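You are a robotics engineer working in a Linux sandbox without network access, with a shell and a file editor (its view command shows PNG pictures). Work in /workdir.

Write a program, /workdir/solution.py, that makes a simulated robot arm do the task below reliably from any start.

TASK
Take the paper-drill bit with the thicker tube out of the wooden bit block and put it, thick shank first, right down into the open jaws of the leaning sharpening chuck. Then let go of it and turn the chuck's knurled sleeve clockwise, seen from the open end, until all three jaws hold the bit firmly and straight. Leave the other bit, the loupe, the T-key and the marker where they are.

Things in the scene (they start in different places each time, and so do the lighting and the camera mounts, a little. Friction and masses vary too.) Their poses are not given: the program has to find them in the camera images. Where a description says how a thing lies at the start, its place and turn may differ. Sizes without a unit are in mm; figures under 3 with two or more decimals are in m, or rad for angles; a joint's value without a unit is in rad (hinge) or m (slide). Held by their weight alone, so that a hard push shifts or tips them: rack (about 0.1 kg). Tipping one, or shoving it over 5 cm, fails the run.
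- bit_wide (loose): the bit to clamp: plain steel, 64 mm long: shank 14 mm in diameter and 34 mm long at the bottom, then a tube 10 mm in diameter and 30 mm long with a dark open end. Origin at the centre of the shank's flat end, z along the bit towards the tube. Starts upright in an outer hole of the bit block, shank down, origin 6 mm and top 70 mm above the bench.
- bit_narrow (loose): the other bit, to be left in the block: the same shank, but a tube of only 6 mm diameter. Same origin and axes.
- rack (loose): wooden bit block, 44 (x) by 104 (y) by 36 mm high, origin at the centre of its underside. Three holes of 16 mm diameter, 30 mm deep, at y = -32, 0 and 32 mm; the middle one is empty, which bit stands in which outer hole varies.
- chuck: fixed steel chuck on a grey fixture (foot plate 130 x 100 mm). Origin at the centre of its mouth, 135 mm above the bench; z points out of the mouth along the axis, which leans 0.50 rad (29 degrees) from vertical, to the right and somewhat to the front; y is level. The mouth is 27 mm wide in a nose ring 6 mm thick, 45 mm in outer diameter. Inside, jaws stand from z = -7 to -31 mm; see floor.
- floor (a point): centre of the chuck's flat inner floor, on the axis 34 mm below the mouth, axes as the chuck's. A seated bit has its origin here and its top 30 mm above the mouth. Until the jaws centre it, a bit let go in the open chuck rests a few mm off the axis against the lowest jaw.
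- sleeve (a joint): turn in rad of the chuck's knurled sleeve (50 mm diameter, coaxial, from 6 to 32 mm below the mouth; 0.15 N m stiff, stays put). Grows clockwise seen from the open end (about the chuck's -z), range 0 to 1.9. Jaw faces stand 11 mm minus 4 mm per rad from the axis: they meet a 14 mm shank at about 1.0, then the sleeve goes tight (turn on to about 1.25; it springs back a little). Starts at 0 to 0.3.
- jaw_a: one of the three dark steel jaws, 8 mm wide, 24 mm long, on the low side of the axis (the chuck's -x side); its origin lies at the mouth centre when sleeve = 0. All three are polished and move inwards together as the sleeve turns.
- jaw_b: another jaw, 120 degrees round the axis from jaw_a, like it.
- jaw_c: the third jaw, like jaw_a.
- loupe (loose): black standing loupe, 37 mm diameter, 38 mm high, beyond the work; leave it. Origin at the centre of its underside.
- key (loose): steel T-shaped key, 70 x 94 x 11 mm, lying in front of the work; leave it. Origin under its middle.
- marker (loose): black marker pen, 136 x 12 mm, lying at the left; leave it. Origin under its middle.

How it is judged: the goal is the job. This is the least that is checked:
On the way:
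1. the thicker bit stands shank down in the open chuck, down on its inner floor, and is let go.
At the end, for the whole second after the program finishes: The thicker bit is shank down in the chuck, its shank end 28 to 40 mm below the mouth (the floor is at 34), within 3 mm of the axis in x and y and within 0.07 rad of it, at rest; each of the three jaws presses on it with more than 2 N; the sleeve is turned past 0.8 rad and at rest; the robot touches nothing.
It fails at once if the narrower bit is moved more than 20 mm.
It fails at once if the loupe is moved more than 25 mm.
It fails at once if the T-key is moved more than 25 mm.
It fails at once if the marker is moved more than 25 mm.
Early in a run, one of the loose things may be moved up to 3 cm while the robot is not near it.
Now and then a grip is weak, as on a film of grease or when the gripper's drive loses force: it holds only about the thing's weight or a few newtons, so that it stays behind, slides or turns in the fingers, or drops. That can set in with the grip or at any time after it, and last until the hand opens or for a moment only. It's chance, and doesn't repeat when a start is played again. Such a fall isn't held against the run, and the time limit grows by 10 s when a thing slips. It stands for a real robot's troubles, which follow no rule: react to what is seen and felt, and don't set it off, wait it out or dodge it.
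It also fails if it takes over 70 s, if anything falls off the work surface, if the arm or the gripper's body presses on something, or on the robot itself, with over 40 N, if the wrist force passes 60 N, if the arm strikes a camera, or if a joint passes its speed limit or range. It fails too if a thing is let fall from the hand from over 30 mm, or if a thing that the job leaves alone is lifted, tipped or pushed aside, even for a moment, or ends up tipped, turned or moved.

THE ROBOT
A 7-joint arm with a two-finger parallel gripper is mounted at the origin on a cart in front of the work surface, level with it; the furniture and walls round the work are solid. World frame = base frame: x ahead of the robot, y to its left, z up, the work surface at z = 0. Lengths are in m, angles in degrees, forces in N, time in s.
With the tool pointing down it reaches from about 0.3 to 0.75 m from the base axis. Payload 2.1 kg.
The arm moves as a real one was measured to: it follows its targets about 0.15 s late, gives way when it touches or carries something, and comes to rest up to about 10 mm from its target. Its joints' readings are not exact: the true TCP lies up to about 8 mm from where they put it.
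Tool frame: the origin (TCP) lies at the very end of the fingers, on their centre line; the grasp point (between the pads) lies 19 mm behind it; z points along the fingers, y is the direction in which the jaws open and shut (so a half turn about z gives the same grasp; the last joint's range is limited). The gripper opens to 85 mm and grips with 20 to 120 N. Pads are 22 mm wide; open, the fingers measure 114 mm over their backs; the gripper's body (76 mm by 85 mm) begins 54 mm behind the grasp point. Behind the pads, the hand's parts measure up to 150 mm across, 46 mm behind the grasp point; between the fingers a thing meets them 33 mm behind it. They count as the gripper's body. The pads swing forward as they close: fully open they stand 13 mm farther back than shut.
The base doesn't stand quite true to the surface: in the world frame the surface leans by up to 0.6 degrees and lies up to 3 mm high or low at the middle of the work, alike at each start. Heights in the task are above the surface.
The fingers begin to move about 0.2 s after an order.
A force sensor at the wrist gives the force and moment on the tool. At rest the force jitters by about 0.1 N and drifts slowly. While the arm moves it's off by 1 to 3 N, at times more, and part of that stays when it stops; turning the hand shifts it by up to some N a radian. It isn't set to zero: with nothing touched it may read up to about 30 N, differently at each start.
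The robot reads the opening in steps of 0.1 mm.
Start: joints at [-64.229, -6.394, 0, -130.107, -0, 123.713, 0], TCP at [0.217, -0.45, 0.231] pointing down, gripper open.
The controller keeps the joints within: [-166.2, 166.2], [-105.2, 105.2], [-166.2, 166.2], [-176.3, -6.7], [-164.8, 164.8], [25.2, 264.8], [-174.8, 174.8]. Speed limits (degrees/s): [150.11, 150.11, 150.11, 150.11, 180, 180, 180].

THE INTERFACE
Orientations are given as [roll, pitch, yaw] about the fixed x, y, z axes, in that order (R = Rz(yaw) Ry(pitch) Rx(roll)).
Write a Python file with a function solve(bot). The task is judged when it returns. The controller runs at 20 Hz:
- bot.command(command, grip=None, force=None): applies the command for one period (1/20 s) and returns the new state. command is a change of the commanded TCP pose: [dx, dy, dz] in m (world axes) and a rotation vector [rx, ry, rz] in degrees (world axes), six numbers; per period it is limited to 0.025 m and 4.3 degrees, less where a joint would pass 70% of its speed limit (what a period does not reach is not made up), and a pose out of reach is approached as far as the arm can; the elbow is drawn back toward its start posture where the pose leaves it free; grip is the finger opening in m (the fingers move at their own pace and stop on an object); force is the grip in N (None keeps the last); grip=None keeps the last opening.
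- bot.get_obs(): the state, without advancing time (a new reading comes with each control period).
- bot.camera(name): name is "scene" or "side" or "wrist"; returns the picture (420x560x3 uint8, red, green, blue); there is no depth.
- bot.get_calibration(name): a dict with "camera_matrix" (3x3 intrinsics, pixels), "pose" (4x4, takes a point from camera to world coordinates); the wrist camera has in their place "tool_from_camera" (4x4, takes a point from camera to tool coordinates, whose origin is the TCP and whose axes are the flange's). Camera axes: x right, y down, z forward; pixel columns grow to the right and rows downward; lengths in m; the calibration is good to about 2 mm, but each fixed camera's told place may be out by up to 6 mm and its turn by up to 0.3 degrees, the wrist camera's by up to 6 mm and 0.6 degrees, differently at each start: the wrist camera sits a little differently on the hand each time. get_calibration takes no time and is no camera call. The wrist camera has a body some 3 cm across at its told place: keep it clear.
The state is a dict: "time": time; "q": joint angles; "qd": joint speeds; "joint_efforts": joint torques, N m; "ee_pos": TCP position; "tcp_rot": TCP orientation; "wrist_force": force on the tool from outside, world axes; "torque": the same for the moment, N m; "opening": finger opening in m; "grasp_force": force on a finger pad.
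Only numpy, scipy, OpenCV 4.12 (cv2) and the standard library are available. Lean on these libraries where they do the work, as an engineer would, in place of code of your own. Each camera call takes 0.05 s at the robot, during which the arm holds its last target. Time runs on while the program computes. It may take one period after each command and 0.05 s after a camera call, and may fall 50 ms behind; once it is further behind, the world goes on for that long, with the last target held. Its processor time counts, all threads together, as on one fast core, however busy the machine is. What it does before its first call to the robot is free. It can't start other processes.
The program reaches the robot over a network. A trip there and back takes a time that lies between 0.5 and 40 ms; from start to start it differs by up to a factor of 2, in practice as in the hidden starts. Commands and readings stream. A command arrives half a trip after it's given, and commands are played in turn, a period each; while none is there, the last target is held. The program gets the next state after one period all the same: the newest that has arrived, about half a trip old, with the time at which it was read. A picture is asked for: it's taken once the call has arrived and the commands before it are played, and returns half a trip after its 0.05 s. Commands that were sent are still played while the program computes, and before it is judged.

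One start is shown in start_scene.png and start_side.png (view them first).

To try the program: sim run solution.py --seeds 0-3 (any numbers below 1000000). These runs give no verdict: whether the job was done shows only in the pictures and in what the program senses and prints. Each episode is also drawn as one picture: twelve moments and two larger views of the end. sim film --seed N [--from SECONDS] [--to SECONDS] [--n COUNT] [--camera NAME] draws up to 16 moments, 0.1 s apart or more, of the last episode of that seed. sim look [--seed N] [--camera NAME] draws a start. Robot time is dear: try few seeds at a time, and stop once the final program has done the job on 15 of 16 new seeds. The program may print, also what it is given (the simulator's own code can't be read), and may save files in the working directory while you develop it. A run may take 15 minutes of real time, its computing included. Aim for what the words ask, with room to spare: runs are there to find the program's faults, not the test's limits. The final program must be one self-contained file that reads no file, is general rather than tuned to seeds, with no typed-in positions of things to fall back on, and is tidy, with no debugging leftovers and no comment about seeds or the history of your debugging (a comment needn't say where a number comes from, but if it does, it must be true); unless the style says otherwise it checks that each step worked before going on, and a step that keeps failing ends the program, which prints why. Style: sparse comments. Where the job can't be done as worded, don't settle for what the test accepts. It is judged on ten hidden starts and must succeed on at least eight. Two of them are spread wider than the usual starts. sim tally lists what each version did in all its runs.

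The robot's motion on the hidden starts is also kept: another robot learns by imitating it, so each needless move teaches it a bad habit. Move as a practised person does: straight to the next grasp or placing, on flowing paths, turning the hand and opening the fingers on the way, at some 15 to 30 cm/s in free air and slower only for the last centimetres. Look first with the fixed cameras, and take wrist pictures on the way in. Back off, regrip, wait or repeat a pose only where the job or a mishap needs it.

View /workdir/start_scene.png

View /workdir/start_side.png

```bash
cd /workdir; ls -la; sim --help; sim run --help; sim look --help; sim film --help; nproc; python3 -c "import scipy, numpy; print(scipy.__version__, numpy.__version__)"
```

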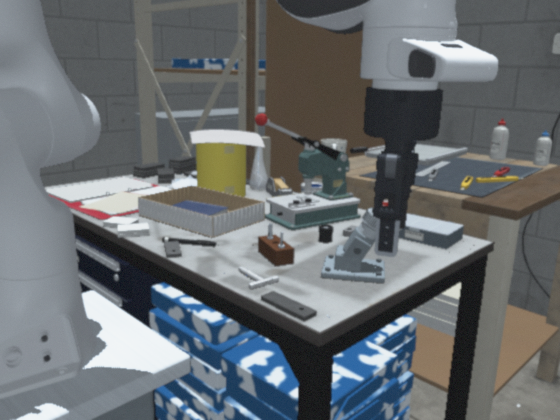

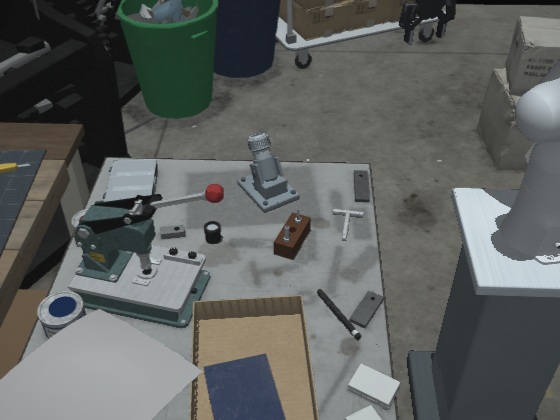

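```text
total 640
drwxr-xr-x  3 agent agent   4096 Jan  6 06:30 .
drwxr-xr-x 23 root  root    4096 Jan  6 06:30 ..
drwxr-xr-x  2 agent agent   4096 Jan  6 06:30 pics
-rw-r--r--  1 agent agent 353679 Jan  1  1970 start_scene.png
-rw-r--r--  1 agent agent 286071 Jan  1  1970 start_side.png
usage: sim [-h] {run,look,film,tally} ...

positional arguments:
  {run,look,film,tally}

options:
  -h, --help            show this help message and exit
usage: sim run [-h] [--seeds SEEDS] [--film] program

positional arguments:
  program

options:
  -h, --help     show this help message and exit
  --seeds SEEDS
  --film
usage: sim look [-h] [--seed SEED] [--camera CAMERA]

options:
  -h, --help       show this help message and exit
  --seed SEED
  --camera CAMERA
usage: sim film [-h] [--seed SEED] [--from START] [--to STOP] [--n N]
                [--camera CAMERA]

options:
  -h, --help       show this help message and exit
  --seed SEED
  --from START
  --to STOP
  --n N
  --camera CAMERA
4
1.16.1 2.3.5
```

```bash
cd /workdir; mkdir -p d; cat > cap.py <<'E'
import numpy as np, cv2, pickle, time, os
def solve(bot):
    o=bot.get_obs()
    D={'obs':o}
    for n in ('scene','side','wrist'):
        D[n]=bot.camera(n); D[n+'_cal']=bot.get_calibration(n)
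    k=len([f for f in os.listdir('/workdir/d') if f.startswith('s')])
    if k==0:
        print(o)
    for n in ('scene','side','wrist'): print(n,D[n+'_cal'])
    pickle.dump(D,open('/workdir/d/s%d.pkl'%k,'wb'))
E
sim run cap.py --seeds 0-1; ls d pics; sim tally
```

```bash
cd /workdir; sim look --seed 2; sim look --seed 2 --camera wrist; ls pics
```

```text
seed 0: ran (1.46 s)
  peaks (forces smoothed over 0.04 s; joint_speed as a share of its limit): {'wrist_N': 0.04, 'joint_speed': 0.0}
  printed:
    scene {'camera_matrix': array([[510.7700251 ,   0.        , 279.34159514],
           [  0.        , 510.7700251 , 208.28297035],
           [  0.        ,   0.        ,   1.        ]]), 'pose': array([[ 0.69765332, -0.21675261,  0.68286027, -0.23125546],
           [-0.7157485 , -0.16913668,  0.67756688, -0.75180437],
           [-0.03136767, -0.96146299, -0.27313912,  0.4219184 ],
           [ 0.        ,  0.        ,  0.        ,  1.        ]])}
    side {'camera_matrix': array([[637.84415135,   0.        , 270.26404248],
           [  0.        , 637.84415135, 204.45034888],
           [  0.        ,   0.        ,   1.        ]]), 'pose': array([[-0.99830008, -0.0332471 ,  0.04787042,  0.4981505 ],
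           [-0.05809219,  0.63406559, -0.77109411,  1.05822708],
           [-0.00471634, -0.77256421, -0.63491913,  0.94939033],
           [ 0.        ,  0.        ,  0.        ,  1.        ]])}
    wrist {'camera_matrix': array([[362.66420648,   0.        , 282.31356933],
           [  0.        , 362.66420648, 212.0507847 ],
           [  0.        ,   0.        ,   1.        ]]), 'tool_from_camera': array([[ 2.42899508e-04,  9.54366412e-01,  2.98638062e-01,
            -7.61073685e-02],
           [-9.99999959e-01,  1.85906738e-04,  2.19249853e-04,
             1.40968380e-02],
           [ 1.53725868e-04, -2.98638103e-01,  9.54366418e-01,
            -1.41354791e-01],
           [ 0.00000000e+00,  0.00000000e+00,  0.00000000e+00,
             1.00000000e+00]])}
seed 1: ran (1.46 s)
  peaks (forces smoothed over 0.04 s; joint_speed as a share of its limit): {'wrist_N': 0.04, 'joint_speed': 0.0}
  printed:
    {'time': 0.0, 'q': array([-6.42282738e+01, -6.43151533e+00,  3.19514145e-04, -1.30156614e+02,
            4.83431078e-04,  1.23707388e+02, -7.12054295e-04]), 'qd': array([-0.08190785,  0.00360394,  0.10128729,  0.08462513,  0.05273671,
            0.07862407,  0.0488434 ]), 'joint_efforts': array([ 1.60660929e-01, -2.67699505e+01,  1.11876142e-01,  2.29158831e+01,
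            6.77810718e-01,  2.42350798e+00, -1.33337958e-02]), 'ee_pos': array([ 0.21725763, -0.44997574,  0.23124131]), 'tcp_rot': array([-1.79999633e+02,  1.77102215e-02, -6.42275125e+01]), 'wrist_force': array([ 1.11311328, -6.91680617, -3.16075375]), 'torque': array([ 0.0183379 , -0.00533368,  0.00067264]), 'grasp_force': 0.0, 'opening': 0.085386}
    scene {'camera_matrix': array([[510.7700251 ,   0.        , 279.34159514],
           [  0.        , 510.7700251 , 208.28297035],
           [  0.        ,   0.        ,   1.        ]]), 'pose': array([[ 0.69963281, -0.19943823,  0.68610373, -0.2150716 ],
           [-0.71449378, -0.19052185,  0.67320135, -0.73340718],
           [-0.00354433, -0.9612106 , -0.27579271,  0.42441983],
           [ 0.        ,  0.        ,  0.        ,  1.        ]])}
    side {'camera_matrix': array([[637.84415135,   0.        , 270.26404248],
           [  0.        , 637.84415135, 204.45034888],
           [  0.        ,   0.        ,   1.        ]]), 'pose': array([[-9.99160564e-01, -2.57291821e-02,  3.18775093e-02,
             5.15847011e-01],
           [-4.09553256e-02,  6.44670461e-01, -7.63362730e-01,
             1.06332930e+00],
           [-9.09789974e-04, -7.64027490e-01, -6.45183049e-01,
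             9.72481741e-01],
           [ 0.00000000e+00,  0.00000000e+00,  0.00000000e+00,
             1.00000000e+00]])}
    wrist {'camera_matrix': array([[362.66420648,   0.        , 282.31356933],
           [  0.        , 362.66420648, 212.0507847 ],
           [  0.        ,   0.        ,   1.        ]]), 'tool_from_camera': array([[ 2.42899508e-04,  9.54366412e-01,  2.98638062e-01,
            -7.61079516e-02],
           [-9.99999959e-01,  1.85906738e-04,  2.19249853e-04,
             1.41044382e-02],
           [ 1.53725868e-04, -2.98638103e-01,  9.54366418e-01,
            -1.41350966e-01],
           [ 0.00000000e+00,  0.00000000e+00,  0.00000000e+00,
             1.00000000e+00]])}
2 run
d:
s0.pkl
s1.pkl

pics:
version 1, cap.py: 2 runs, on seeds 0-1; peak wrist force 0 N, highest fall 0 mm, largest shift of a thing to be left alone 0 mm
The program as it stands hasn't run.
```

```text
picture: /workdir/pics/look_1.png
picture: /workdir/pics/look_2.png
look_1.png
look_2.png
```

View /workdir/pics/look_1.png

View /workdir/pics/look_2.png

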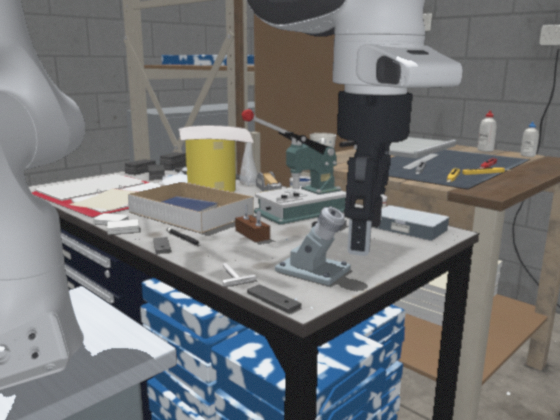

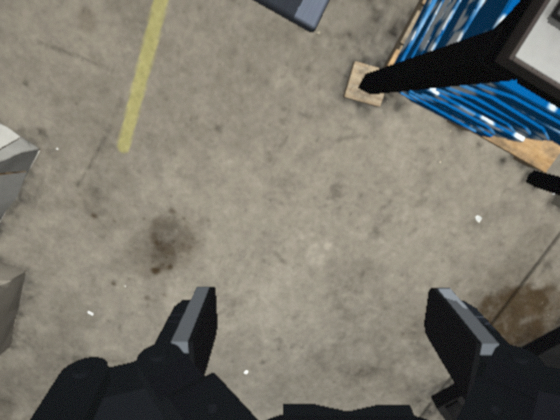

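```bash
cd /workdir; for s in 0 1 2 3 4 5 6 7 8 9 10 11; do sim look --seed $s --camera side; done; for s in 0 1 2 3 4 5 6 7 8 9 10 11; do sim look --seed $s --camera scene; done >/dev/null
python3 - <<'E'
import cv2,numpy as np
ims=[cv2.imread(f'pics/look_{i}.png') for i in range(3,15)]
print(ims[0].shape)
c=[cv2.resize(i[100:300,170:400],None,fx=2,fy=2,interpolation=cv2.INTER_CUBIC) for i in ims]
cv2.imwrite('m1.png',np.vstack([np.hstack(c[k*4:k*4+4]) for k in range(3)]))
ims=[cv2.imread(f'pics/look_{i}.png') for i in range(15,27)]
c=[cv2.resize(i[170:330,200:430],None,fx=2,fy=2,interpolation=cv2.INTER_CUBIC) for i in ims]
cv2.imwrite('m2.png',np.vstack([np.hstack(c[k*4:k*4+4]) for k in range(3)]))
E
```

View /workdir/m1.png

View /workdir/m2.png

```text
picture: /workdir/pics/look_3.png
picture: /workdir/pics/look_4.png
picture: /workdir/pics/look_5.png
picture: /workdir/pics/look_6.png
picture: /workdir/pics/look_7.png
picture: /workdir/pics/look_8.png
picture: /workdir/pics/look_9.png
picture: /workdir/pics/look_10.png
picture: /workdir/pics/look_11.png
picture: /workdir/pics/look_12.png
picture: /workdir/pics/look_13.png
picture: /workdir/pics/look_14.png
(420, 560, 3)
```

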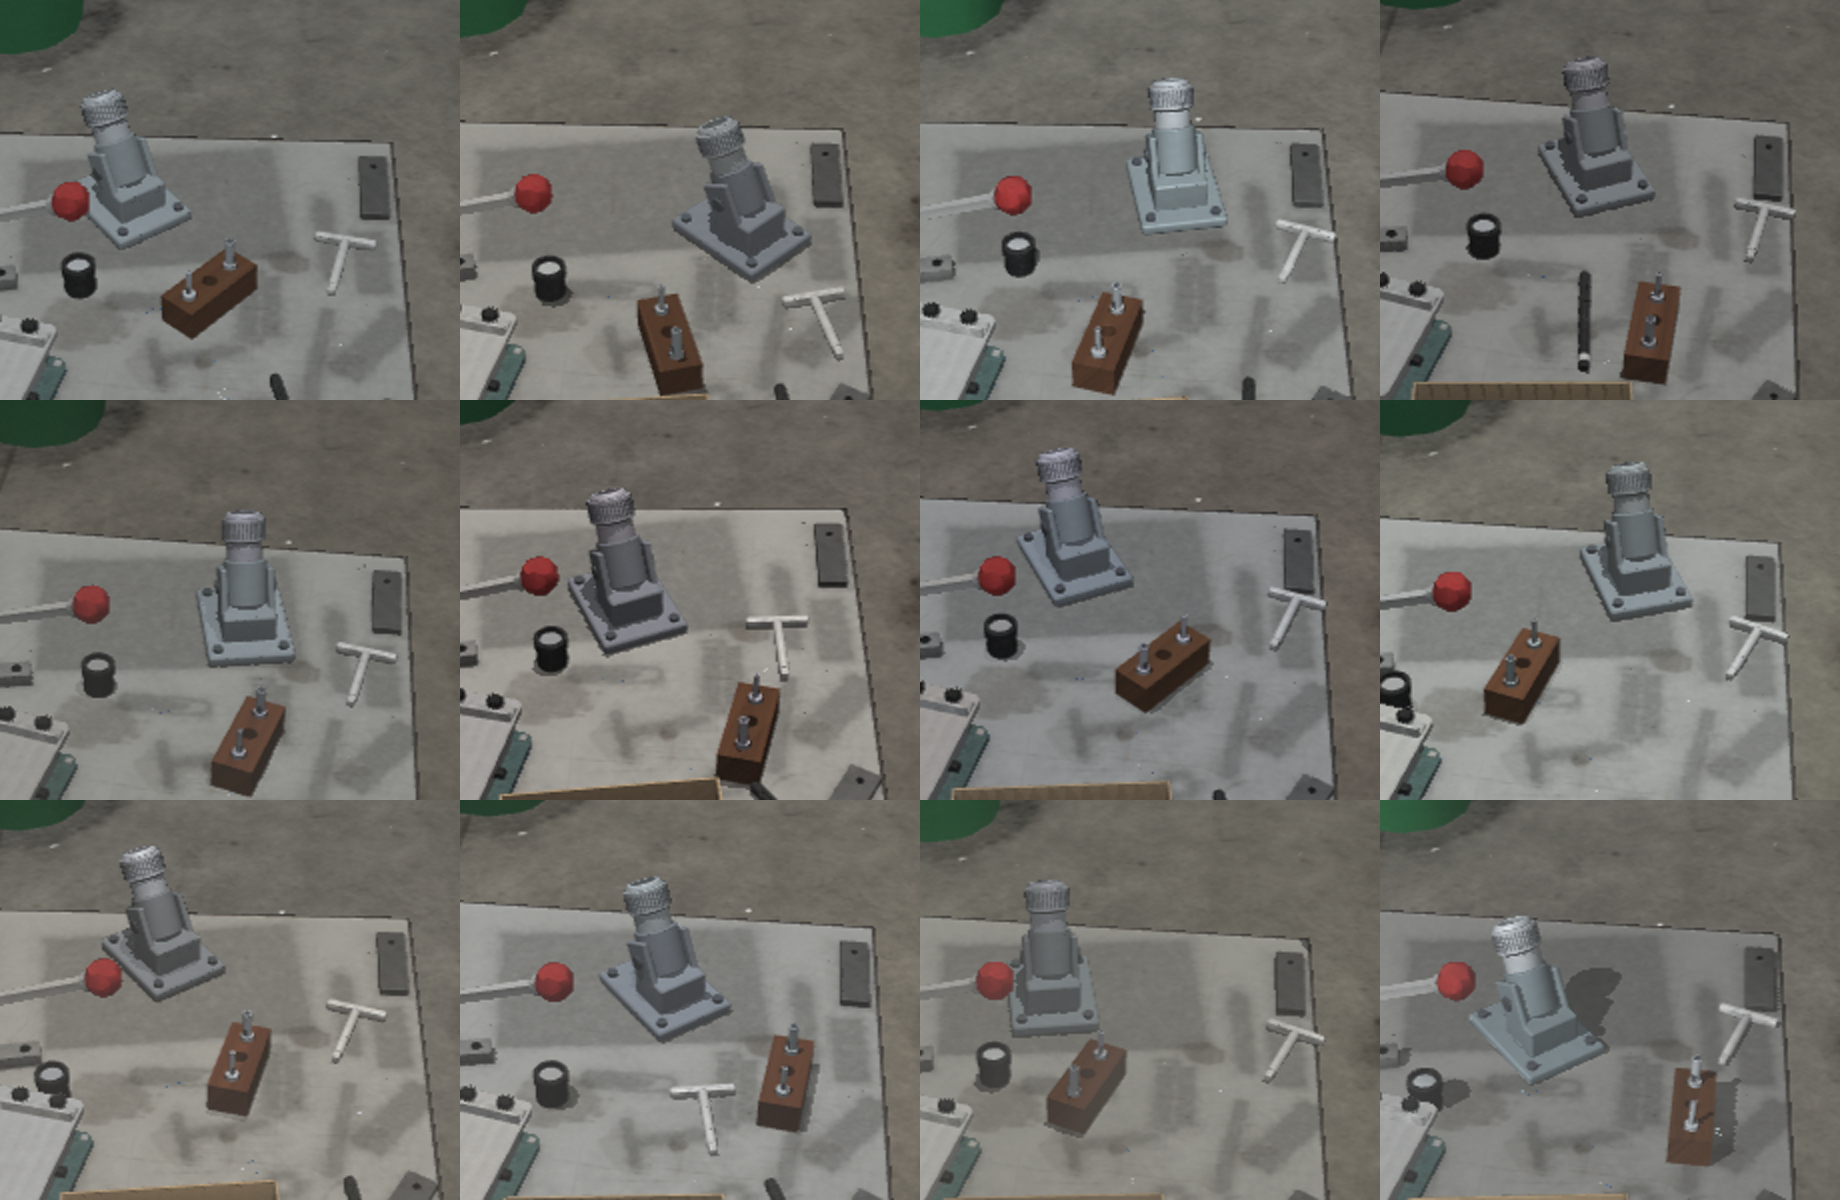

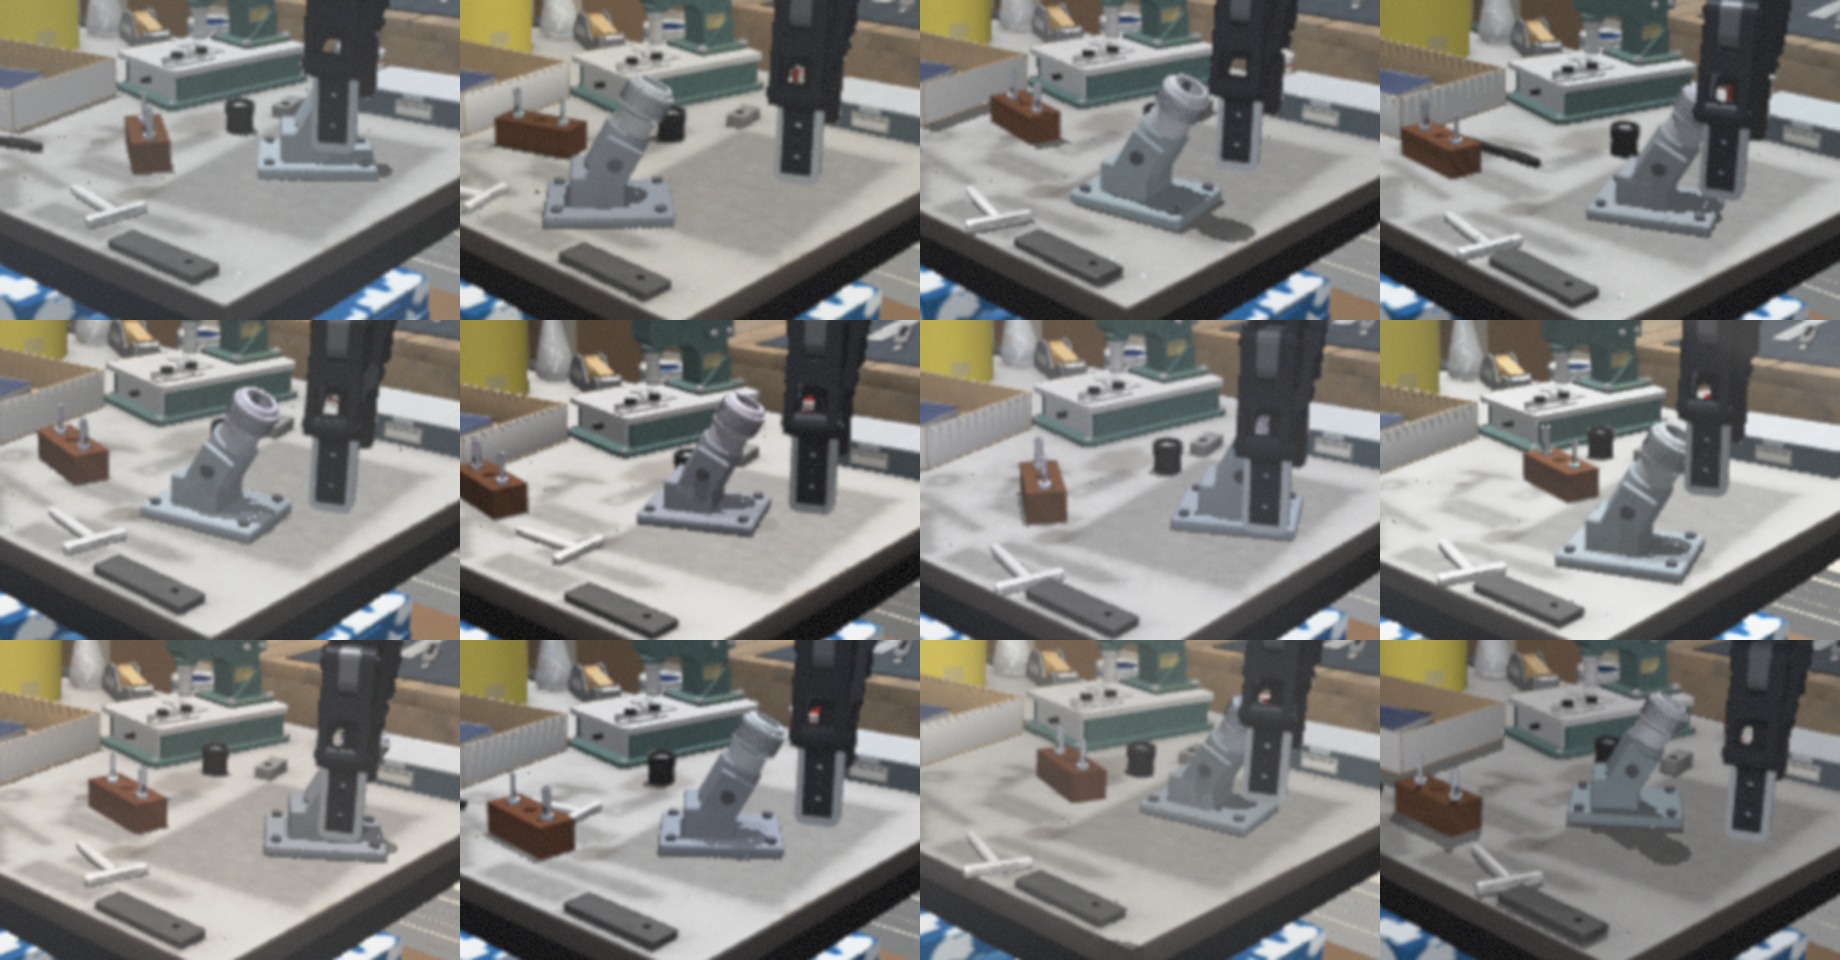

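```bash
cd /workdir; python3 - <<'E'
import pickle,cv2,numpy as np
out=[]
for k in (0,1):
    D=pickle.load(open(f'd/s{k}.pkl','rb'))
    print(D['side_cal']['pose'][:3,3])
    a=cv2.resize(D['side'][110:310,170:400,::-1],None,fx=4,fy=4,interpolation=cv2.INTER_CUBIC)
    b=cv2.resize(D['scene'][110:310,200:430,::-1],None,fx=4,fy=4,interpolation=cv2.INTER_CUBIC)
    out.append(np.hstack([a,b]))
cv2.imwrite('m1.png',np.vstack(out))
E
```

View /workdir/m1.png

```text
[0.51584701 1.0633293  0.97248174]
[0.4981505  1.05822708 0.94939033]
```

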